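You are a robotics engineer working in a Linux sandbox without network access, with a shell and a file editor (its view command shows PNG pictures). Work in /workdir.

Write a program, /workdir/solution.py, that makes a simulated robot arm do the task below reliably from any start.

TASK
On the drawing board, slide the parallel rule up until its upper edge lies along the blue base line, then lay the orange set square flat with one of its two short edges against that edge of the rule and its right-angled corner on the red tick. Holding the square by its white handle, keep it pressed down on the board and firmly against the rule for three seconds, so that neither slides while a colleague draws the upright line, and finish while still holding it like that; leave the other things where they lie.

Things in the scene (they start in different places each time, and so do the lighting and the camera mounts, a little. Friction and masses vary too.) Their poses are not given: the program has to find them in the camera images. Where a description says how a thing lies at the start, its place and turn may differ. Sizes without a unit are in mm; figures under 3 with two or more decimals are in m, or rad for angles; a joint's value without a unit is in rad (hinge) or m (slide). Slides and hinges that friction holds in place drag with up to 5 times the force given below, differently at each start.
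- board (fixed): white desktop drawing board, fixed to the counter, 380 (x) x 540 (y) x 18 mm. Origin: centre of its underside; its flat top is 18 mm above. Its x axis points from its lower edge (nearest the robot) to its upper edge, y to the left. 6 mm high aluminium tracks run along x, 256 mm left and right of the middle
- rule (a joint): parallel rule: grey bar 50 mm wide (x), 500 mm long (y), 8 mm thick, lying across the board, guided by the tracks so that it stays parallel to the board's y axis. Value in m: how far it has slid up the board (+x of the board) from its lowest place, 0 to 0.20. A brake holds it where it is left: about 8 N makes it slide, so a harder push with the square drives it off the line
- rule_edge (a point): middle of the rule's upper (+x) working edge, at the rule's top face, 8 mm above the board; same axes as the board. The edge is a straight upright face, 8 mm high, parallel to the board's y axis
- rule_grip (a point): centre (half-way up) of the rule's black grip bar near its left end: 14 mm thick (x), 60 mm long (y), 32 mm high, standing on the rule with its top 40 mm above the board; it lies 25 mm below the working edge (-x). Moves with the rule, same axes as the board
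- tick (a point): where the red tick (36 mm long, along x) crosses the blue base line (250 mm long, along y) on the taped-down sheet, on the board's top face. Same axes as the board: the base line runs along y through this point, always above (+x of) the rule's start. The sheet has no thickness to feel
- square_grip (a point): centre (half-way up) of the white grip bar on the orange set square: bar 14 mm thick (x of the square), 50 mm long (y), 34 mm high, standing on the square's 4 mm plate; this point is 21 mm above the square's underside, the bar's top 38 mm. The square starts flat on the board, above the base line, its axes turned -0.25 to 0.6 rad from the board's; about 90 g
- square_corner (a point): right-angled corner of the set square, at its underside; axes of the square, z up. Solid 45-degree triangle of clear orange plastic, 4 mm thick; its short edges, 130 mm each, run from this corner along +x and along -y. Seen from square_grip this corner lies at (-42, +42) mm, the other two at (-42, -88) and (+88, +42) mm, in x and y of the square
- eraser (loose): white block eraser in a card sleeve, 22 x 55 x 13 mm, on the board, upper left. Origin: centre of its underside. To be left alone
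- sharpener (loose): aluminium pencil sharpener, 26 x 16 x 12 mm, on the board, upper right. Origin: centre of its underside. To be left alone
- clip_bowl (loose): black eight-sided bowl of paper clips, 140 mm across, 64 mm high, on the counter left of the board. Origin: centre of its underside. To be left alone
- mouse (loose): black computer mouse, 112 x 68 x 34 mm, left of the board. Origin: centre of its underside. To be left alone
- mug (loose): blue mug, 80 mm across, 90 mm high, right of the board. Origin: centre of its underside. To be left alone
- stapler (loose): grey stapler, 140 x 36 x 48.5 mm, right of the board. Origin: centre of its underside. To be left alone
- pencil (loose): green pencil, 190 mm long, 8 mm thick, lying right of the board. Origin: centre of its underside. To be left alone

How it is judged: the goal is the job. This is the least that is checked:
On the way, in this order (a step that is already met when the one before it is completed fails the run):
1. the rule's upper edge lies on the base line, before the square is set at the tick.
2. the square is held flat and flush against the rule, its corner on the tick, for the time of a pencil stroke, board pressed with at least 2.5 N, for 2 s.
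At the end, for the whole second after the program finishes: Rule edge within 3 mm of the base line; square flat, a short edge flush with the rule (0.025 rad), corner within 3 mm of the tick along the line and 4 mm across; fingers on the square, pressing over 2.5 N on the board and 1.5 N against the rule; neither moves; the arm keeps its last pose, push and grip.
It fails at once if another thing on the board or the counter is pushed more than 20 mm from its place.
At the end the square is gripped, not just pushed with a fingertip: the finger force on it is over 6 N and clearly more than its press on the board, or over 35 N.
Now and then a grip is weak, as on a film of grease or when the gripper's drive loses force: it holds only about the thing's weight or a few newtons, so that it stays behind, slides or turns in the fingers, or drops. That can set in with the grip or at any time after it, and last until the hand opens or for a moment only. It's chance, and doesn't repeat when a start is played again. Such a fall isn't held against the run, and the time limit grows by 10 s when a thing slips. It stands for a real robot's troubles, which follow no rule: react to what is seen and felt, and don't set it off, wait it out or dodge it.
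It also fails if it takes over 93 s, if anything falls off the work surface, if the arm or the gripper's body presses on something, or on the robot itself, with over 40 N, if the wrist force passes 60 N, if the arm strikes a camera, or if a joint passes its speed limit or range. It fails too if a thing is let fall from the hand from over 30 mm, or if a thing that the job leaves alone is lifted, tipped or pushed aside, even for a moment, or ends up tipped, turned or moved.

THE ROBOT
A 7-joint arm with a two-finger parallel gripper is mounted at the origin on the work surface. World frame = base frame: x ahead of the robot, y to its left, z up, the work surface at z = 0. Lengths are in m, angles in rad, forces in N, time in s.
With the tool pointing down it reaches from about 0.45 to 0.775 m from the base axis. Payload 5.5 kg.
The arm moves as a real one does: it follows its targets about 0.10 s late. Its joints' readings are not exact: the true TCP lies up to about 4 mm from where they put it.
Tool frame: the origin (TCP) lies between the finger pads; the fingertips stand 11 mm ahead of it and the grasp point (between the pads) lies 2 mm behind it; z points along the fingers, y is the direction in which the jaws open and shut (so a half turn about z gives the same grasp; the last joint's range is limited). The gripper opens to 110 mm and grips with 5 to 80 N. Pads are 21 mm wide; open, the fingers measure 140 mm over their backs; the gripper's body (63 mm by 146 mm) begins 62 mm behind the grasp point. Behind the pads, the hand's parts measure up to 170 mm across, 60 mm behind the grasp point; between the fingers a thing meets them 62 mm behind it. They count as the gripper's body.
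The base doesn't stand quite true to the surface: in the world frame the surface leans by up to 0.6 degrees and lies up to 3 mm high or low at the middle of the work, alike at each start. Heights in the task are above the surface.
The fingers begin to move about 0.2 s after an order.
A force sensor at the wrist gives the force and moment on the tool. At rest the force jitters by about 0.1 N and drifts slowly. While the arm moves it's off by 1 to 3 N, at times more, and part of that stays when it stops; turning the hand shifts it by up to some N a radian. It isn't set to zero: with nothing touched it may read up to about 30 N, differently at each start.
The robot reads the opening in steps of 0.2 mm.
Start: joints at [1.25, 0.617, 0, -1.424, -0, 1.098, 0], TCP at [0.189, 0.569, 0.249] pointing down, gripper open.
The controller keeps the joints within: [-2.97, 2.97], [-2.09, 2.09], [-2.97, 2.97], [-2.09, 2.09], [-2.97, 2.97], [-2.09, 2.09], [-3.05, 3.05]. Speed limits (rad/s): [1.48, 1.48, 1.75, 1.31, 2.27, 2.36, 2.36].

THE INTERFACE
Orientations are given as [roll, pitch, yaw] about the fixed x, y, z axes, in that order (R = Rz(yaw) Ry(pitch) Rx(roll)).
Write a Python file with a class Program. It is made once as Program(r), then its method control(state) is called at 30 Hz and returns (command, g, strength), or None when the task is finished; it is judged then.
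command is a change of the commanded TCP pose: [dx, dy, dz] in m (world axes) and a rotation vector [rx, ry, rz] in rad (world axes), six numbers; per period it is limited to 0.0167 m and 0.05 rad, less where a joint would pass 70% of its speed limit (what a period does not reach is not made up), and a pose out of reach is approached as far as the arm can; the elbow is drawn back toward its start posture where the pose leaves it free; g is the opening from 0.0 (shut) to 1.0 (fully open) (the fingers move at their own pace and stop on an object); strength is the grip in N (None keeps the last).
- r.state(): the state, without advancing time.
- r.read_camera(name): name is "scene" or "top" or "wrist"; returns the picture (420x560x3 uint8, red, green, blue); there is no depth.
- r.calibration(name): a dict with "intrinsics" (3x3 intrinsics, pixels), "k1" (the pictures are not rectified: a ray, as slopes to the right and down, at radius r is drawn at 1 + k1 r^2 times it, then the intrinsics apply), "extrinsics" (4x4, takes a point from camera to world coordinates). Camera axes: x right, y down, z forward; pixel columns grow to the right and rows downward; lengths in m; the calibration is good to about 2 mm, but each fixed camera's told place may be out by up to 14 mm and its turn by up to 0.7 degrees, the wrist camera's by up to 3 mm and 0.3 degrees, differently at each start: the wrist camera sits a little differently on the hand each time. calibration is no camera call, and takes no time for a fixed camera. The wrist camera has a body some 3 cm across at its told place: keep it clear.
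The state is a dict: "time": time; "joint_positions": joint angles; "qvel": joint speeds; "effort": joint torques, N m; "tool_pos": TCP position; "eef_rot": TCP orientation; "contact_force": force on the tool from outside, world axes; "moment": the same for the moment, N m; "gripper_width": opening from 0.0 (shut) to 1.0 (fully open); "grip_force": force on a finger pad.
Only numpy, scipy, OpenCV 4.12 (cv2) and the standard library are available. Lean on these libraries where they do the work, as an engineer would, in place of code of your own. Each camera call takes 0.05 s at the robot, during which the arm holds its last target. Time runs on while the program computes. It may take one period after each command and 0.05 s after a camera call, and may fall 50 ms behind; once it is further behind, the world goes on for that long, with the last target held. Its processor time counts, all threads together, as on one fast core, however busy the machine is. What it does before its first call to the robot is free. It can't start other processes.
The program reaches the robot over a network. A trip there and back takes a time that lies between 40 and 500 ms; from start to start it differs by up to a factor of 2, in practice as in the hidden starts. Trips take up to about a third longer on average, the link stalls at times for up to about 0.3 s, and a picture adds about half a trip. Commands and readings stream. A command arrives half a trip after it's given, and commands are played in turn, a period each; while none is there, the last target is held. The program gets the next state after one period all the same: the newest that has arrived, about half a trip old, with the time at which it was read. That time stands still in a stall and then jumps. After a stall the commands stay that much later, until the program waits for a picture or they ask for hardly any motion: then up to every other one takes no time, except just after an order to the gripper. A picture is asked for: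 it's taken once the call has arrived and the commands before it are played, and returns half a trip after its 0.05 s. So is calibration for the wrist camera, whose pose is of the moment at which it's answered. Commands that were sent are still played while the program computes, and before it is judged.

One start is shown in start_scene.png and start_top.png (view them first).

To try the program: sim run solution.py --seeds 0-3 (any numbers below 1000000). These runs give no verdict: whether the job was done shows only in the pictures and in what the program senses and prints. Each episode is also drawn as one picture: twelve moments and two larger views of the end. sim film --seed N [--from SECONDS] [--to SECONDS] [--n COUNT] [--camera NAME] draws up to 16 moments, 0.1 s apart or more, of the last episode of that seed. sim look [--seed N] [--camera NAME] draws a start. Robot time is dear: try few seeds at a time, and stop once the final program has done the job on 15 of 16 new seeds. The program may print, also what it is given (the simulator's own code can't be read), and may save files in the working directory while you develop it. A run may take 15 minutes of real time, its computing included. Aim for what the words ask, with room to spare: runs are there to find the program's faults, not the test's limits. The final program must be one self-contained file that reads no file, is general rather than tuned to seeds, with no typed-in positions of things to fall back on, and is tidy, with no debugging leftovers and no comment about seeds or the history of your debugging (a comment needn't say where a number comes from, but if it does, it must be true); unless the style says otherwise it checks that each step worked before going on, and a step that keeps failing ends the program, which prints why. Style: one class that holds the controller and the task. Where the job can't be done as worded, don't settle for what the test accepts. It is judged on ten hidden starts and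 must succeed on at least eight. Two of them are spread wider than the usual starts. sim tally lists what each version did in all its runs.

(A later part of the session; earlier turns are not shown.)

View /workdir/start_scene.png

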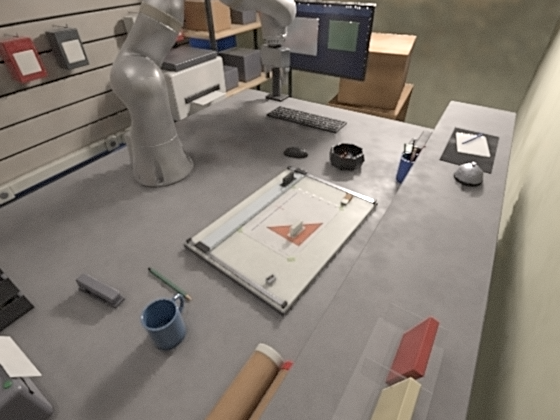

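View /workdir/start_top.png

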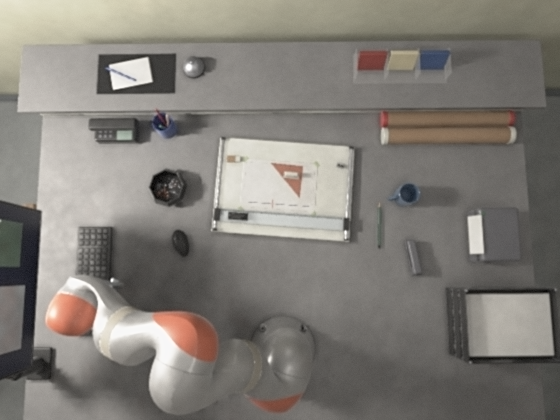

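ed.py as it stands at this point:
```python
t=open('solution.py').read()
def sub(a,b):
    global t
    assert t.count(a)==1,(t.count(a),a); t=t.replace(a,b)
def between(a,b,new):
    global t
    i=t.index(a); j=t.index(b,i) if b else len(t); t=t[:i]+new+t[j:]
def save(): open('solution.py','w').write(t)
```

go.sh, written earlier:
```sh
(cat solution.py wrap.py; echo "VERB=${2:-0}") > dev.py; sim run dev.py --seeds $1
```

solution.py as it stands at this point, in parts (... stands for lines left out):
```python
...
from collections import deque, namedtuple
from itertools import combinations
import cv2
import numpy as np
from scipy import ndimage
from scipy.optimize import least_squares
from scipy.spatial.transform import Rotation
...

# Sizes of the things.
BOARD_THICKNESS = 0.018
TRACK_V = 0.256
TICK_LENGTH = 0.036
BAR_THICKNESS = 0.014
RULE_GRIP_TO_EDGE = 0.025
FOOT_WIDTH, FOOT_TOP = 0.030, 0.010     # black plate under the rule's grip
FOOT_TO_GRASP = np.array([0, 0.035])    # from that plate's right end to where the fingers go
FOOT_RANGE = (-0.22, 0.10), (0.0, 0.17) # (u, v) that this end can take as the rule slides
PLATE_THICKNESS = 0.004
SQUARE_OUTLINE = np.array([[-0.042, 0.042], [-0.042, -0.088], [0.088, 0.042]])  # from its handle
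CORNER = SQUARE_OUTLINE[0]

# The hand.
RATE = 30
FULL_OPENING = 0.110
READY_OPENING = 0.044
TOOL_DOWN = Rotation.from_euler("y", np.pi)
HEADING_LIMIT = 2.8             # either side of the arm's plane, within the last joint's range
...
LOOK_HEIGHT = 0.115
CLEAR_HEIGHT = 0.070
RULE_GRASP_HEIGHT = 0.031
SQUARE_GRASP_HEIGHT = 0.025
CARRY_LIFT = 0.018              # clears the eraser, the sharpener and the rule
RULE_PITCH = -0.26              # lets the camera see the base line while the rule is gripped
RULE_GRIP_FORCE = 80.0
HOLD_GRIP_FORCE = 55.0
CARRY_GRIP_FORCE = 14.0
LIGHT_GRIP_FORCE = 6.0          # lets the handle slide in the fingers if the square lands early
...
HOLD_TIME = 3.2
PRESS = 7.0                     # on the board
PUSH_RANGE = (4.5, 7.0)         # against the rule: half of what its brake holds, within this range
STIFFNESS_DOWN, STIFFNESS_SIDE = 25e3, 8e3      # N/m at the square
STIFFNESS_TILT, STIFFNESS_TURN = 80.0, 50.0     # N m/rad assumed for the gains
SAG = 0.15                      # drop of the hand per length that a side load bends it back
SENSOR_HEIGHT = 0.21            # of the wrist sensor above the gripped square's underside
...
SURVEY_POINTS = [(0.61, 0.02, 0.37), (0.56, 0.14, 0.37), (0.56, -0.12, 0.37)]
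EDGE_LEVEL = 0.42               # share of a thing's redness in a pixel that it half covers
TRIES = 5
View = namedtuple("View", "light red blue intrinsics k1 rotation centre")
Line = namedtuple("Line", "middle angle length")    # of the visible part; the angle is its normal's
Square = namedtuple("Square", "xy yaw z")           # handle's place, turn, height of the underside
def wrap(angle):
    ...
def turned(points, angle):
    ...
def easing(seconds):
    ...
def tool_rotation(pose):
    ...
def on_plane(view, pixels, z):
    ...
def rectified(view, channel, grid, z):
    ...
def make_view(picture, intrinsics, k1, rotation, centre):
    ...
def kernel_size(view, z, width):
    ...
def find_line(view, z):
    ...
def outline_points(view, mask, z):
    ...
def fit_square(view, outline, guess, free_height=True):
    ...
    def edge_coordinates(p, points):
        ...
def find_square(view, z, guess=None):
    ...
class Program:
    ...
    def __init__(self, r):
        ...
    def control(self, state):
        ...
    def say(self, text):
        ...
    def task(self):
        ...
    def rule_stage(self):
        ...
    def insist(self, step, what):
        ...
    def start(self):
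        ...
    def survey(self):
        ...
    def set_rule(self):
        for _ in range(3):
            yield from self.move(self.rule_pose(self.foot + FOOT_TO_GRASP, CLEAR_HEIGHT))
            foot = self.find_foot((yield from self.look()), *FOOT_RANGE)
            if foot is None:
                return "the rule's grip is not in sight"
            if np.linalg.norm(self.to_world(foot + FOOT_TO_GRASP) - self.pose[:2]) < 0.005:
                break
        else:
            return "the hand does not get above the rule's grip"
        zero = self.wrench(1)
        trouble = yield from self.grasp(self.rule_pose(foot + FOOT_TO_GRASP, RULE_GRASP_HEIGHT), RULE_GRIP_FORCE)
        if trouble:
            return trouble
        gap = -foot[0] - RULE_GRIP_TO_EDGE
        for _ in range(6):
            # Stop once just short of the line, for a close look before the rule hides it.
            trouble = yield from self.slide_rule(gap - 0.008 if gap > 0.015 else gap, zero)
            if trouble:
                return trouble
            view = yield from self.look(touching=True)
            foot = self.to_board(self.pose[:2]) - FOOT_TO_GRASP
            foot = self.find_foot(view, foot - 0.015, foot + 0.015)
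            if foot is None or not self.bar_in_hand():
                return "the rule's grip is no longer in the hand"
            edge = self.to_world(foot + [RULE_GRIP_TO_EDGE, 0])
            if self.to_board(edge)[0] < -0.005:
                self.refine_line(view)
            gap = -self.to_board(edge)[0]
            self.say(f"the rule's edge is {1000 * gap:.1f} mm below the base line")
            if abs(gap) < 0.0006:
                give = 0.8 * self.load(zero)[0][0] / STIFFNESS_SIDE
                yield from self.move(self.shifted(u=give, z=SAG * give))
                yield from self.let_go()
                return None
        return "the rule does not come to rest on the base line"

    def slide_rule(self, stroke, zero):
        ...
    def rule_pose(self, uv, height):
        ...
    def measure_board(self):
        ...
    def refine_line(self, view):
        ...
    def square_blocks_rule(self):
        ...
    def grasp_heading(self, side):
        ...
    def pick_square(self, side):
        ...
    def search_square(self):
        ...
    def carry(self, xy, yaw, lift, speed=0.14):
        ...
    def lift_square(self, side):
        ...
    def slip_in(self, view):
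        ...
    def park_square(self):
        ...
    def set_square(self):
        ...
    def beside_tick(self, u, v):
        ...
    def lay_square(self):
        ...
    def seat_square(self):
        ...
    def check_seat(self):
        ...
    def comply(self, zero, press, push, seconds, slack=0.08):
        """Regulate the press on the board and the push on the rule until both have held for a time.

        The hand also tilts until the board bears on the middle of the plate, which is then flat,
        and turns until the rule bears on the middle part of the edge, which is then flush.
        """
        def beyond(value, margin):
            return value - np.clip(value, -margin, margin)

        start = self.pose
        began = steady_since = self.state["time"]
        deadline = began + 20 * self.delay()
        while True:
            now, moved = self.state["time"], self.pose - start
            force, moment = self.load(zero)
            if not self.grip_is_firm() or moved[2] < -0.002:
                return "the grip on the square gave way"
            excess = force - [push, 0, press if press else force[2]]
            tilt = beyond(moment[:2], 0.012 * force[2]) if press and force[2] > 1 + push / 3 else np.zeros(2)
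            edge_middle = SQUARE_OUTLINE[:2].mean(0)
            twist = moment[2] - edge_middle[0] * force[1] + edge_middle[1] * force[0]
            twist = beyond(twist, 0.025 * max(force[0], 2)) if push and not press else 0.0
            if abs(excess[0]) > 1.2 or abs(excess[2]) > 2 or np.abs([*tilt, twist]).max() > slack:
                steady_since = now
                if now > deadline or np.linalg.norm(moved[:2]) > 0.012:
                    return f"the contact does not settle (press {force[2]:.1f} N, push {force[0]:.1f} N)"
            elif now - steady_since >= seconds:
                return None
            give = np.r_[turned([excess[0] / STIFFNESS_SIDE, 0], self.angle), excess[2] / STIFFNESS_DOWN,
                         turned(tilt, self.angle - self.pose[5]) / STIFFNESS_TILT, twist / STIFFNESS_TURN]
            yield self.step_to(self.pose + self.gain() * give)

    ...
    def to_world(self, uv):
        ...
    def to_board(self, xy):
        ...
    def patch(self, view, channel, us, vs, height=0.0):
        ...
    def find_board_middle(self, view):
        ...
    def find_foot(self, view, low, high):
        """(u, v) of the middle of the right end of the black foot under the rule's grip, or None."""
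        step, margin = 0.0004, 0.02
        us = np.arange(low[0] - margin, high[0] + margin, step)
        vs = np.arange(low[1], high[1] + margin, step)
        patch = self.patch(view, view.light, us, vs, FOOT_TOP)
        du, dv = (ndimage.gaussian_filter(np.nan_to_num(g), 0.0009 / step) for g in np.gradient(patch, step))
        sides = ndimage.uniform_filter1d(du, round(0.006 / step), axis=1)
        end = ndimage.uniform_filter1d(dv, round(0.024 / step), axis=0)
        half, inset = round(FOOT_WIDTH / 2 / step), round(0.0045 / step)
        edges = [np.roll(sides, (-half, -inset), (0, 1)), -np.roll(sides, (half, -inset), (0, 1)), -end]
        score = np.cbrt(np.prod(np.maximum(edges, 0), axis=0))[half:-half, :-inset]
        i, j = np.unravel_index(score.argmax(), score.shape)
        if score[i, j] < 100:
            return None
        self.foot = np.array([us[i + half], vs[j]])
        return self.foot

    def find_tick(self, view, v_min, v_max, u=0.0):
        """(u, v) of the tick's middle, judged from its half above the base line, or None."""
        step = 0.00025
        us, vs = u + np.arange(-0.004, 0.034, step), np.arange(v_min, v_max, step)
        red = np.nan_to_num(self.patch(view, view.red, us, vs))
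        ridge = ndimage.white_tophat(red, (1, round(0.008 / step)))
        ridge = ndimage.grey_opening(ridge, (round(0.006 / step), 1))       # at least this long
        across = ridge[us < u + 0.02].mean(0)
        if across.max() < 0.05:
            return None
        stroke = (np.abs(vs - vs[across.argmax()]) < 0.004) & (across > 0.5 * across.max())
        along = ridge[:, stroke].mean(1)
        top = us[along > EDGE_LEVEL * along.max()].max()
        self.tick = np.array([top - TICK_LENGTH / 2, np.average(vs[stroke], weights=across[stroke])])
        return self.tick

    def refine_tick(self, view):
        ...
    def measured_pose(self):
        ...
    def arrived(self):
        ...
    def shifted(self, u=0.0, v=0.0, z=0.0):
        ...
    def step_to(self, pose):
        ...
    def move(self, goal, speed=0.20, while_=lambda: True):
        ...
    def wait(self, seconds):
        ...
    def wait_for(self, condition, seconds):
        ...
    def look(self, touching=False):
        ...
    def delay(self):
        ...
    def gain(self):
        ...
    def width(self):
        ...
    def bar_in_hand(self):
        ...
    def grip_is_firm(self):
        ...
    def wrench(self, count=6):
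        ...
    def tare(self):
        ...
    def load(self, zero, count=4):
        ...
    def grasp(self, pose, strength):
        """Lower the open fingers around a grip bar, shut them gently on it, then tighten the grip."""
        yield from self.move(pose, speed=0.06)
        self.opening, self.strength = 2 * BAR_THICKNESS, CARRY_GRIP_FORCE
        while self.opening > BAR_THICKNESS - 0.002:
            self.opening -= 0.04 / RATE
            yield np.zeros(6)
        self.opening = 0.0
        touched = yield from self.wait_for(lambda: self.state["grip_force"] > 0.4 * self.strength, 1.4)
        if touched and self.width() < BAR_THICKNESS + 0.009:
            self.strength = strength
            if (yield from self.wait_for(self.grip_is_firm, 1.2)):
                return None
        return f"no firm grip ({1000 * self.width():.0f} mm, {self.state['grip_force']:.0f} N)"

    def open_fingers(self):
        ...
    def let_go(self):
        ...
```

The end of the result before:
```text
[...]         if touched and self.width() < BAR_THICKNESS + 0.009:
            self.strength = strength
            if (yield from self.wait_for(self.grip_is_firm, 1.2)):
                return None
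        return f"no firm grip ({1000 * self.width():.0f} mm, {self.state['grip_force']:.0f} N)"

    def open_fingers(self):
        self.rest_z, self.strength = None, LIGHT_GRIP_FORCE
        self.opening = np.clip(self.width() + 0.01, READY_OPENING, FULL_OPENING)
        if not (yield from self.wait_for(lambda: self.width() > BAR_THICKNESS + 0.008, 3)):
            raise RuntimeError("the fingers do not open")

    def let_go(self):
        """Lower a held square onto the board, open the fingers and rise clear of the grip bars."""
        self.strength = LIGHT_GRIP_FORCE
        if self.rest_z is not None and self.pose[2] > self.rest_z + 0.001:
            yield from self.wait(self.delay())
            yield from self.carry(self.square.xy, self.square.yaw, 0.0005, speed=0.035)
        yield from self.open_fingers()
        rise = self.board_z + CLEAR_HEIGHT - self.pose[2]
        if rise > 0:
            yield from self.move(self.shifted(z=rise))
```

```bash
cd /workdir; python3 - <<'E'
from ed import *
between('        zero = self.wrench(1)','            if trouble:\n                return trouble\n            view','''        zero, gap = self.wrench(1), -foot[0] - RULE_GRIP_TO_EDGE
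        # Err up the board, so that the closing jaws do not jam the rule against its lower stop.
        nudge = np.clip(gap, 0, 0.0015)
        pose = self.rule_pose(foot + FOOT_TO_GRASP + [nudge, 0], RULE_GRASP_HEIGHT)
        trouble = yield from self.grasp(pose, RULE_GRIP_FORCE)
        if trouble:
            return trouble
        gap -= nudge
        for _ in range(6):
            # Stop once just short of the line, for a close look before the rule hides it.
            trouble = yield from self.slide_rule(gap - 0.009 if gap > 0.016 else gap, zero)
''')
between('        touched = yield','            self.strength = strength','''
        def touching():
            return self.state["grip_force"] > 0.4 * self.strength and self.width() < BAR_THICKNESS + 0.011

        if (yield from self.wait_for(touching, 1.4)):
''')
sub('''FOOT_WIDTH, FOOT_TOP = 0.030, 0.010     #''','''FOOT_WIDTH, FOOT_TOP = 0.030, 0.010         #''')
sub('''0.035])    #''','''0.035])        #''')
sub('''(0.0, 0.17) #''','''(0.0, 0.17)     #''')
sub('''"""(u, v) of the middle of the right end of the black foot under the rule's grip, or None."""''','''"""Find and note (u, v) of the right end of the black foot under the rule's grip; None if not seen."""''')
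sub('''"""(u, v) of the tick's middle, judged from its half above the base line, or None."""''','''"""Find and note (u, v) of the tick's middle from its half above the base line; None if not seen."""''')
sub('''        began = steady_since = self.state["time"]
        deadline = began + 20''','''        steady_since = self.state["time"]
        deadline = steady_since + 20''')
sub('''which is then flush.
''','''which is then flush.
        The slack is the moment by which either may be off.
''')
save()
E
sim run solution.py --seeds 1000-1003
```

```text
seed 1000: ran (52.31 s)
  peaks (forces smoothed over 0.04 s; joint_speed as a share of its limit): {'wrist_N': 13.87, 'joint_speed': 0.65}
  printed:
     13.1 s: done: move the square out of the rule's way
     16.1 s: done: find the base line, the tick and the rule's grip
     22.0 s: the rule's edge is 9.2 mm below the base line
     23.6 s: the rule's edge is 0.0 mm below the base line
     24.7 s: done: slide the rule onto the base line
     46.7 s: the corner is 0.0 mm above and 0.0 mm left of the tick, skew -0.001 rad
     50.6 s: the corner is 0.0 mm above and 0.0 mm left of the tick, skew -0.001 rad
     50.8 s: press 6.8 N, push 6.2 N (the rule slid at 12 N), grip 55 N
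     50.8 s: done: hold the square at the tick
seed 1001: ran (55.82 s)
  peaks (forces smoothed over 0.04 s; joint_speed as a share of its limit): {'wrist_N': 15.42, 'joint_speed': 0.68}
  printed:
     15.1 s: done: move the square out of the rule's way
     18.0 s: done: find the base line, the tick and the rule's grip
     24.7 s: the rule's edge is 11.2 mm below the base line
     26.2 s: the rule's edge is 0.0 mm below the base line
     27.3 s: done: slide the rule onto the base line
     50.2 s: the corner is -0.0 mm above and 0.1 mm left of the tick, skew -0.003 rad
     54.1 s: the corner is -0.1 mm above and 0.1 mm left of the tick, skew -0.004 rad
     54.4 s: press 7.0 N, push 6.0 N (the rule slid at 12 N), grip 55 N
     54.4 s: done: hold the square at the tick
seed 1002: ran (40.68 s)
  peaks (forces smoothed over 0.04 s; joint_speed as a share of its limit): {'wrist_N': 23.04, 'joint_speed': 0.67}
  printed:
      7.7 s: done: find the base line, the tick and the rule's grip
     12.4 s: the rule's edge is 9.0 mm below the base line
     13.9 s: the rule's edge is 0.0 mm below the base line
     15.0 s: done: slide the rule onto the base line
     35.2 s: the corner is 1.0 mm above and 0.0 mm left of the tick, skew 0.000 rad
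     39.0 s: the corner is 0.9 mm above and -0.0 mm left of the tick, skew 0.000 rad
     39.2 s: press 6.9 N, push 5.9 N (the rule slid at 12 N), grip 55 N
     39.2 s: done: hold the square at the tick
seed 1003: ran (56.84 s)
  peaks (forces smoothed over 0.04 s; joint_speed as a share of its limit): {'wrist_N': 14.66, 'joint_speed': 0.66}
  printed:
      8.0 s: done: find the base line, the tick and the rule's grip
     13.4 s: the rule's edge is 9.5 mm below the base line
     15.0 s: the rule's edge is 0.0 mm below the base line
     16.2 s: done: slide the rule onto the base line
     28.2 s: done: turn the square round
     51.1 s: the corner is 0.5 mm above and 0.1 mm left of the tick, skew -0.003 rad
     55.1 s: the corner is 0.5 mm above and 0.1 mm left of the tick, skew -0.003 rad
     55.3 s: press 6.7 N, push 5.2 N (the rule slid at 10 N), grip 55 N
     55.3 s: done: hold the square at the tick
seed 1000 drawn, picture: /workdir/pics/film_26_1000.png
seed 1001 drawn, picture: /workdir/pics/film_26_1001.png
seed 1002 drawn, picture: /workdir/pics/film_26_1002.png
seed 1003 drawn, picture: /workdir/pics/film_26_1003.png
4 run
```

View /workdir/pics/film_26_1001.png

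```bash
cd /workdir; sim run solution.py --seeds 1004-1009 | grep -v -e 'done: find' -e drawn
```

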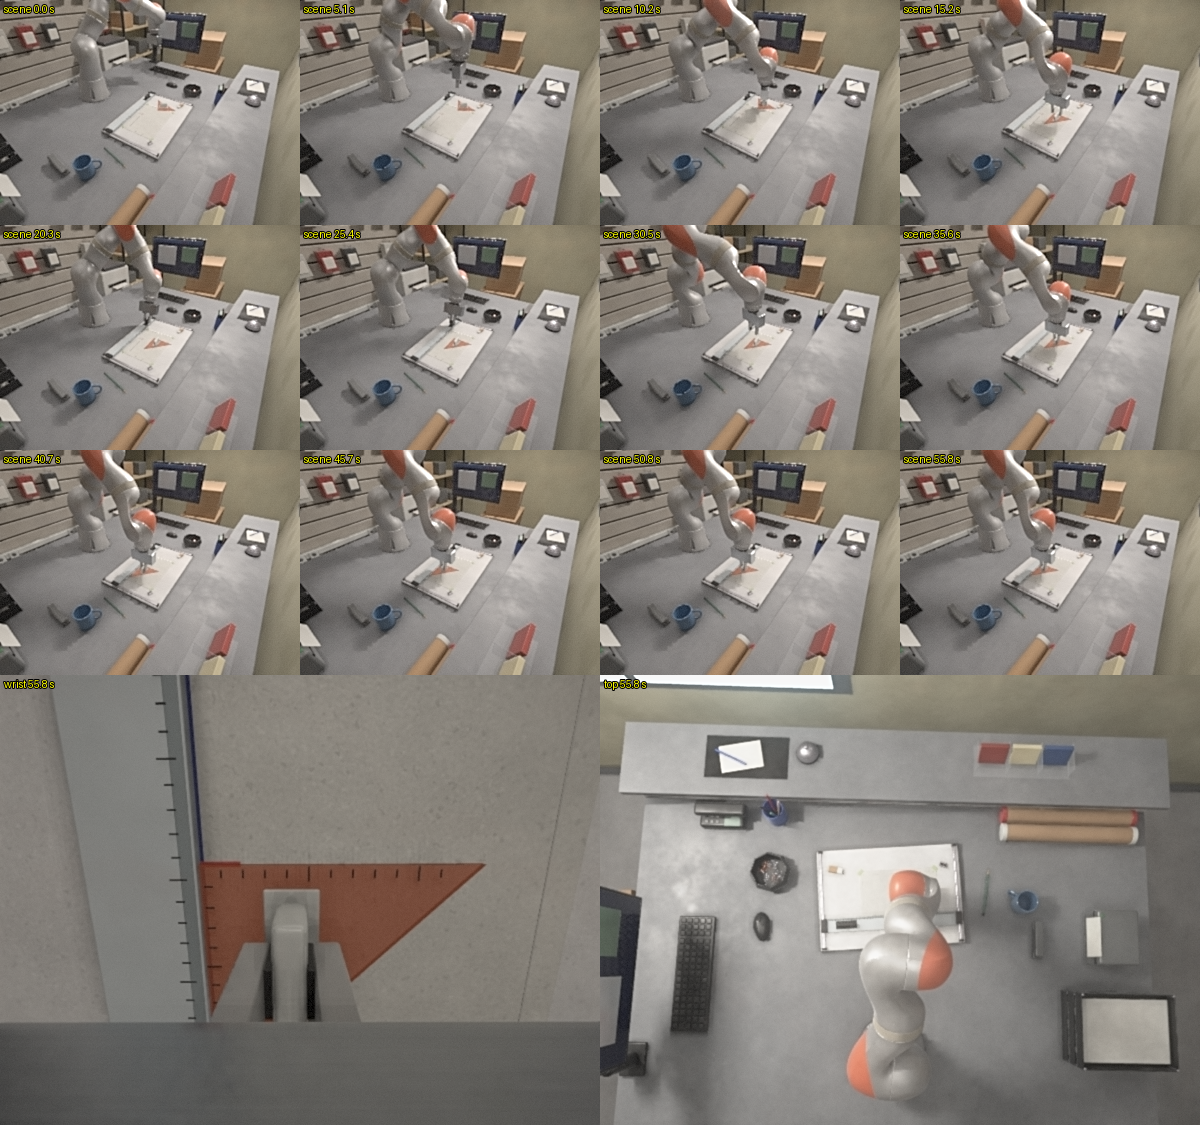

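```text
seed 1004: ran (47.58 s)
  peaks (forces smoothed over 0.04 s; joint_speed as a share of its limit): {'wrist_N': 14.75, 'joint_speed': 0.66}
  printed:
     14.8 s: the rule's edge is 9.9 mm below the base line
     16.4 s: the rule's edge is 0.0 mm below the base line
     17.6 s: done: slide the rule onto the base line
     41.8 s: the corner is 0.5 mm above and 0.1 mm left of the tick, skew -0.002 rad
     45.8 s: the corner is 0.5 mm above and 0.1 mm left of the tick, skew -0.002 rad
     46.0 s: press 7.0 N, push 5.9 N (the rule slid at 12 N), grip 55 N
     46.0 s: done: hold the square at the tick
seed 1005: ran (56.84 s)
  peaks (forces smoothed over 0.04 s; joint_speed as a share of its limit): {'wrist_N': 15.74, 'joint_speed': 0.66}
  printed:
     13.6 s: done: move the square out of the rule's way
     24.8 s: the rule's edge is 9.7 mm below the base line
     26.6 s: the rule's edge is 0.0 mm below the base line
     27.8 s: done: slide the rule onto the base line
     51.2 s: the corner is 0.5 mm above and 0.2 mm left of the tick, skew -0.004 rad
     55.1 s: the corner is 0.4 mm above and 0.2 mm left of the tick, skew -0.004 rad
     55.3 s: press 7.0 N, push 5.9 N (the rule slid at 12 N), grip 55 N
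     55.3 s: done: hold the square at the tick
seed 1006: ran (59.13 s)
  peaks (forces smoothed over 0.04 s; joint_speed as a share of its limit): {'wrist_N': 15.61, 'joint_speed': 0.65}
  printed:
     14.7 s: done: move the square out of the rule's way
     26.7 s: the rule's edge is 8.0 mm below the base line
     28.3 s: the rule's edge is -0.0 mm below the base line
     29.5 s: done: slide the rule onto the base line
     53.4 s: the corner is 0.5 mm above and 0.2 mm left of the tick, skew -0.003 rad
     57.4 s: the corner is 0.5 mm above and 0.2 mm left of the tick, skew -0.003 rad
     57.6 s: press 6.6 N, push 6.2 N (the rule slid at 12 N), grip 55 N
     57.6 s: done: hold the square at the tick
seed 1007: ran (55.22 s)
  peaks (forces smoothed over 0.04 s; joint_speed as a share of its limit): {'wrist_N': 14.28, 'joint_speed': 0.62}
  printed:
     13.4 s: the rule's edge is 8.0 mm below the base line
     14.9 s: the rule's edge is 0.0 mm below the base line
     16.1 s: done: slide the rule onto the base line
     27.3 s: done: turn the square round
     49.6 s: the corner is 0.3 mm above and 0.1 mm left of the tick, skew -0.002 rad
     53.5 s: the corner is 0.3 mm above and 0.0 mm left of the tick, skew -0.002 rad
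     53.7 s: press 6.8 N, push 6.1 N (the rule slid at 12 N), grip 55 N
     53.7 s: done: hold the square at the tick
seed 1008: ran (63.84 s)
  peaks (forces smoothed over 0.04 s; joint_speed as a share of its limit): {'wrist_N': 16.39, 'joint_speed': 0.67}
  printed:
     14.2 s: the rule's edge is 8.4 mm below the base line
     15.9 s: the rule's edge is 0.0 mm below the base line
     17.1 s: done: slide the rule onto the base line
     30.0 s: done: turn the square round
     38.2 s: the grip on the square gave way
     58.0 s: the corner is 0.5 mm above and 0.2 mm left of the tick, skew -0.004 rad
     62.0 s: the corner is 0.5 mm above and 0.2 mm left of the tick, skew -0.004 rad
     62.2 s: press 6.9 N, push 6.1 N (the rule slid at 12 N), grip 55 N
     62.2 s: done: hold the square at the tick
seed 1009: ran (55.81 s)
  peaks (forces smoothed over 0.04 s; joint_speed as a share of its limit): {'wrist_N': 20.94, 'joint_speed': 0.57}
  printed:
     13.7 s: the rule's edge is 8.0 mm below the base line
     15.3 s: the rule's edge is 0.0 mm below the base line
     16.5 s: done: slide the rule onto the base line
     29.8 s: done: turn the square round
     50.1 s: the corner is 0.7 mm above and 0.2 mm left of the tick, skew -0.003 rad
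     54.0 s: the corner is 0.6 mm above and 0.1 mm left of the tick, skew -0.003 rad
     54.3 s: press 6.9 N, push 6.2 N (the rule slid at 12 N), grip 55 N
     54.3 s: done: hold the square at the tick
6 run
```

```bash
cd /workdir; sim run solution.py --seeds 1010-1015 | grep -v -e 'done: find' -e drawn; python3 -c "
import cv2,numpy as np,glob
a=[];b=[]
for s in range(1000,1016):
    im=cv2.imread(glob.glob(f'pics/film_*_{s}.png')[0]);x=im[760:1030,110:510].copy();cv2.putText(x,str(s),(300,20),0,.7,(0,255,255),2);a.append(x)
    y=cv2.resize(np.hstack([im[60:200,20:240],im[510:650,920:1140]]),None,fx=1.3,fy=1.3,interpolation=cv2.INTER_CUBIC);cv2.putText(y,str(s),(5,20),0,.6,(0,255,255),2);b.append(y)
b+=[b[0]*0]*2
cv2.imwrite('m.png',np.vstack([np.hstack(a[i:i+4]) for i in range(0,16,4)]));cv2.imwrite('z.png',np.vstack([np.hstack(b[i:i+3]) for i in range(0,18,3)]))"; sim tally
```

View /workdir/m.png

View /workdir/z.png

```text
seed 1010: ran (52.56 s)
  peaks (forces smoothed over 0.04 s; joint_speed as a share of its limit): {'wrist_N': 15.53, 'joint_speed': 0.65}
  printed:
     14.8 s: the rule's edge is 10.2 mm below the base line
     16.5 s: the rule's edge is 0.0 mm below the base line
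     17.8 s: done: slide the rule onto the base line
     46.7 s: the corner is 0.1 mm above and 0.4 mm left of the tick, skew -0.006 rad
     50.7 s: the corner is 0.1 mm above and 0.4 mm left of the tick, skew -0.006 rad
     51.0 s: press 7.3 N, push 5.9 N (the rule slid at 12 N), grip 55 N
     51.0 s: done: hold the square at the tick
seed 1011: ran (58.4 s)
  peaks (forces smoothed over 0.04 s; joint_speed as a share of its limit): {'wrist_N': 14.47, 'joint_speed': 0.67}
  printed:
     16.7 s: done: move the square out of the rule's way
     27.7 s: the rule's edge is 8.8 mm below the base line
     29.2 s: the rule's edge is -0.0 mm below the base line
     30.3 s: done: slide the rule onto the base line
     52.7 s: the corner is 0.3 mm above and 0.2 mm left of the tick, skew -0.004 rad
     56.6 s: the corner is 0.3 mm above and 0.2 mm left of the tick, skew -0.004 rad
     56.9 s: press 7.0 N, push 6.3 N (the rule slid at 13 N), grip 55 N
     56.9 s: done: hold the square at the tick
seed 1012: ran (43.82 s)
  peaks (forces smoothed over 0.04 s; joint_speed as a share of its limit): {'wrist_N': 22.93, 'joint_speed': 0.66}
  printed:
     13.0 s: the rule's edge is 7.1 mm below the base line
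     14.5 s: the rule's edge is 0.0 mm below the base line
     15.6 s: done: slide the rule onto the base line
     38.2 s: the corner is 0.1 mm above and 0.2 mm left of the tick, skew -0.002 rad
     42.1 s: the corner is -0.0 mm above and 0.2 mm left of the tick, skew -0.002 rad
     42.3 s: press 7.1 N, push 6.0 N (the rule slid at 12 N), grip 55 N
     42.3 s: done: hold the square at the tick
seed 1013: ran (70.32 s)
  peaks (forces smoothed over 0.04 s; joint_speed as a share of its limit): {'wrist_N': 16.57, 'joint_speed': 0.61}
  printed:
     14.0 s: the rule's edge is 7.6 mm below the base line
     15.7 s: the rule's edge is -0.0 mm below the base line
     16.9 s: done: slide the rule onto the base line
     28.6 s: done: turn the square round
     42.1 s: the square gives way instead of pressing on the board
     64.5 s: the corner is 0.5 mm above and 0.0 mm left of the tick, skew -0.003 rad
     68.5 s: the corner is 0.5 mm above and 0.0 mm left of the tick, skew -0.003 rad
     68.7 s: press 6.7 N, push 6.4 N (the rule slid at 12 N), grip 55 N
     68.7 s: done: hold the square at the tick
seed 1014: ran (55.48 s)
  peaks (forces smoothed over 0.04 s; joint_speed as a share of its limit): {'wrist_N': 14.55, 'joint_speed': 0.63}
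  printed:
     13.4 s: the rule's edge is 9.5 mm below the base line
     15.0 s: the rule's edge is 0.0 mm below the base line
     16.1 s: done: slide the rule onto the base line
     27.4 s: done: turn the square round
     49.9 s: the corner is 0.6 mm above and 0.2 mm left of the tick, skew -0.005 rad
     53.8 s: the corner is 0.6 mm above and 0.2 mm left of the tick, skew -0.005 rad
     54.0 s: press 7.0 N, push 6.0 N (the rule slid at 12 N), grip 55 N
     54.0 s: done: hold the square at the tick
seed 1015: ran (52.43 s)
  peaks (forces smoothed over 0.04 s; joint_speed as a share of its limit): {'wrist_N': 16.59, 'joint_speed': 0.66}
  printed:
     16.0 s: the rule's edge is 11.6 mm below the base line
     17.7 s: the rule's edge is -0.4 mm below the base line
     18.9 s: done: slide the rule onto the base line
     27.3 s: the grip on the square gave way
     46.6 s: the corner is 0.7 mm above and 0.1 mm left of the tick, skew -0.004 rad
     50.6 s: the corner is 0.7 mm above and 0.1 mm left of the tick, skew -0.004 rad
     50.8 s: press 6.9 N, push 5.7 N (the rule slid at 11 N), grip 55 N
     50.8 s: done: hold the square at the tick
6 run
version 1, probe.py: 1 runs, on seeds 1; peak wrist force 1 N, highest fall 0 mm, largest shift of a thing to be left alone 0 mm
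version 2, probe2.py: 6 runs, on seeds 5-6,8,12,15-16; peak wrist force 7 N, highest fall 0 mm, largest shift of a thing to be left alone 0 mm
version 3, dev.py: 2 runs, on seeds 3,5; peak wrist force 20 N, highest fall 0 mm, largest shift of a thing to be left alone 0 mm
version 4, dev.py: 1 runs, on seeds 5; peak wrist force 3 N, highest fall 0 mm, largest shift of a thing to be left alone 0 mm
version 5, dev.py: 1 runs, on seeds 5; peak wrist force 68 N, highest fall 0 mm, largest shift of a thing to be left alone 0 mm
version 6, dev.py: 1 runs, on seeds 5; peak wrist force 43 N, highest fall 0 mm, largest shift of a thing to be left alone 0 mm
version 7, dev.py: 4 runs, on seeds 1,8,12,16; peak wrist force 18 N, highest fall 0 mm, largest shift of a thing to be left alone 0 mm
version 8, dev.py: 4 runs, on seeds 4,15,20,22; peak wrist force 16 N, highest fall 0 mm, largest shift of a thing to be left alone 0 mm
version 9, devf.py: 1 runs, on seeds 9; peak wrist force 14 N, highest fall 0 mm, largest shift of a thing to be left alone 0 mm
version 10, dev.py: 1 runs, on seeds 4; peak wrist force 16 N, highest fall 0 mm, largest shift of a thing to be left alone 0 mm
version 11, solution.py as it stands: 16 runs, on seeds 1000-1015; peak wrist force 23 N, highest fall 0 mm, largest shift of a thing to be left alone 0 mm
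```

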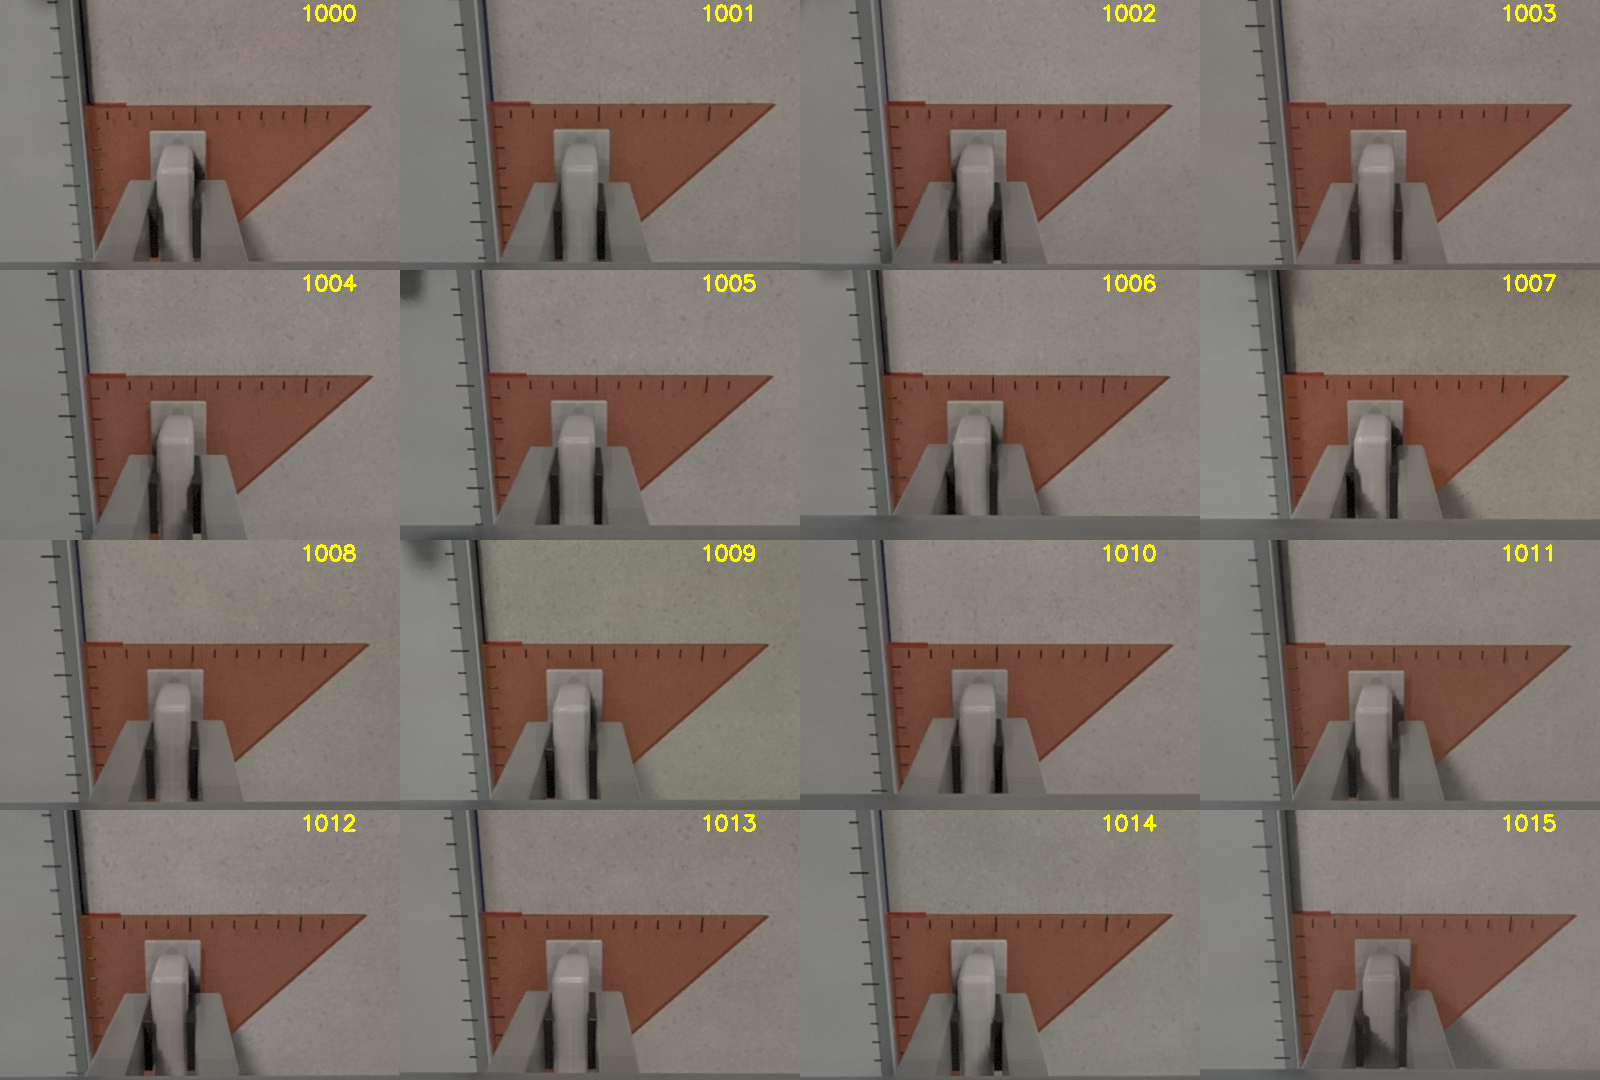

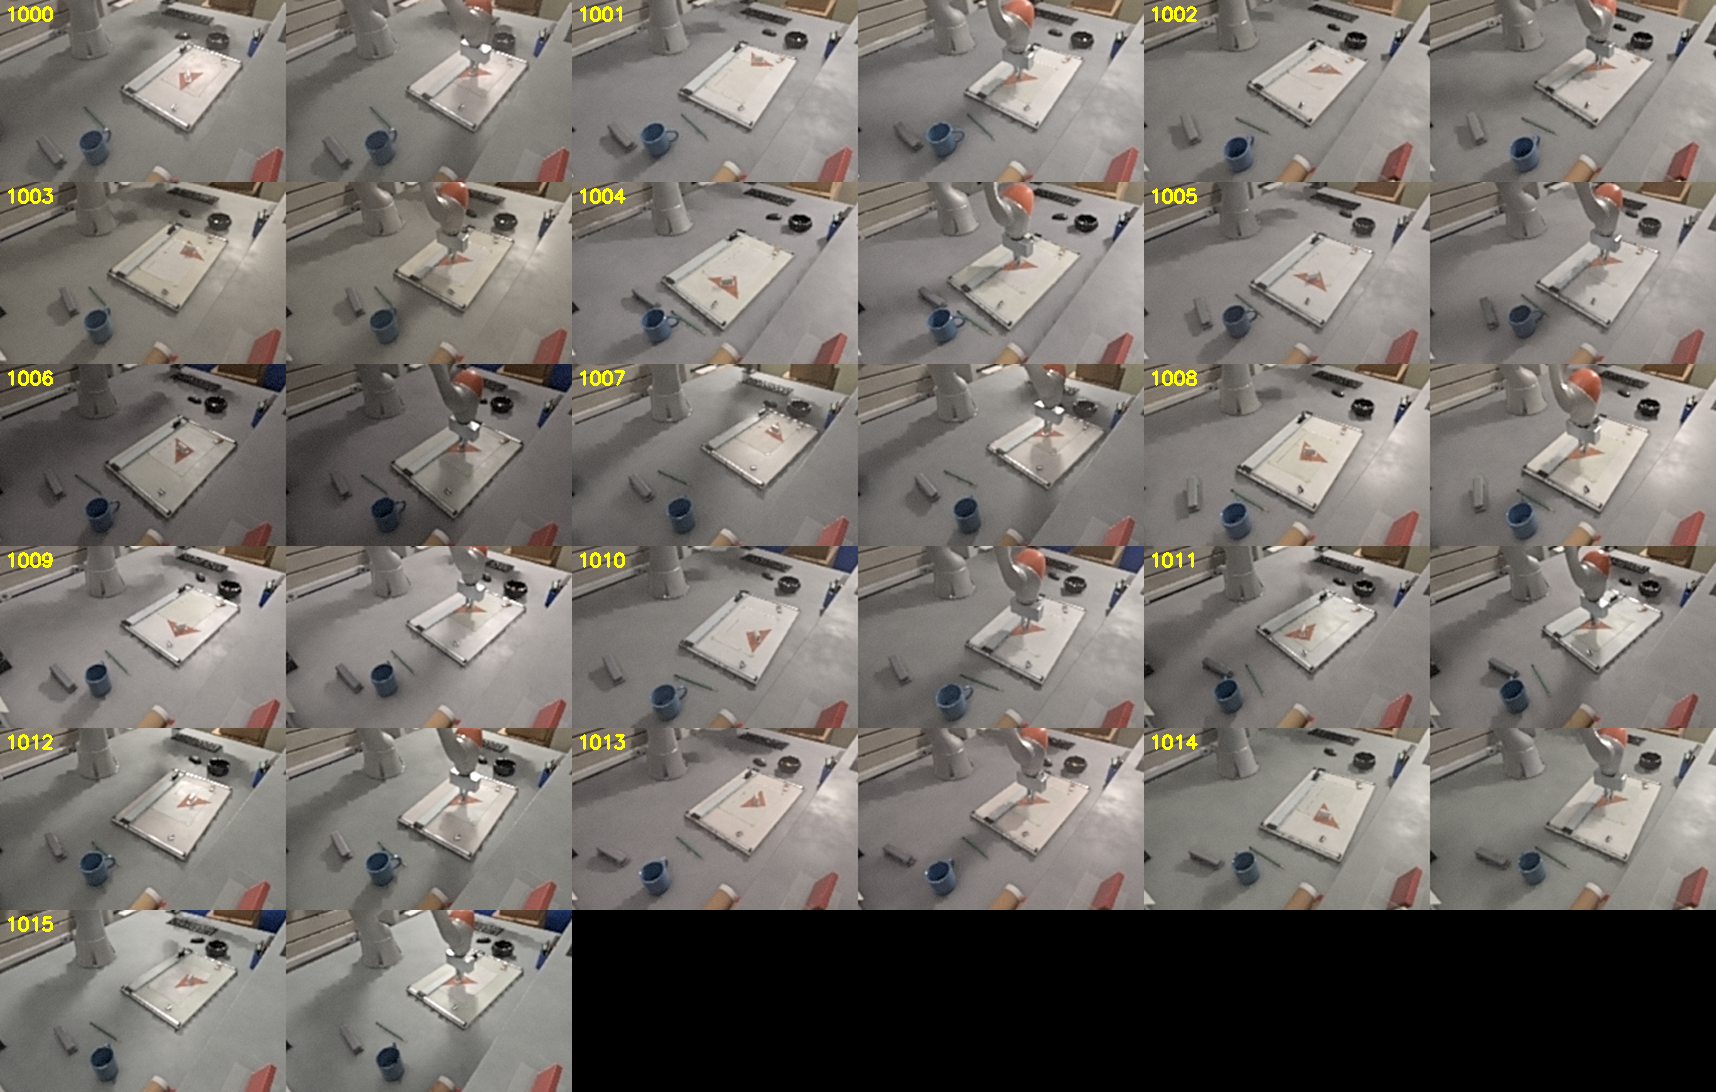

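```bash
cd /workdir; rm -rf d __pycache__ probe.py probe2.py dev.py devf.py wrap.py exp.py fault.py ed.py ld.py show.py o.py t[1-4].py go.sh m.png z.png; grep -n -i -E 'print\(|open\(|seed|pickle' solution.py; sim tally | tail -1; ls
```

```text
267:        print(f"{self.state['time']:5.1f} s: {text}")
version 11, solution.py as it stands: 16 runs, on seeds 1000-1015; peak wrist force 23 N, highest fall 0 mm, largest shift of a thing to be left alone 0 mm
pics
solution.py
start_scene.png
start_top.png
```

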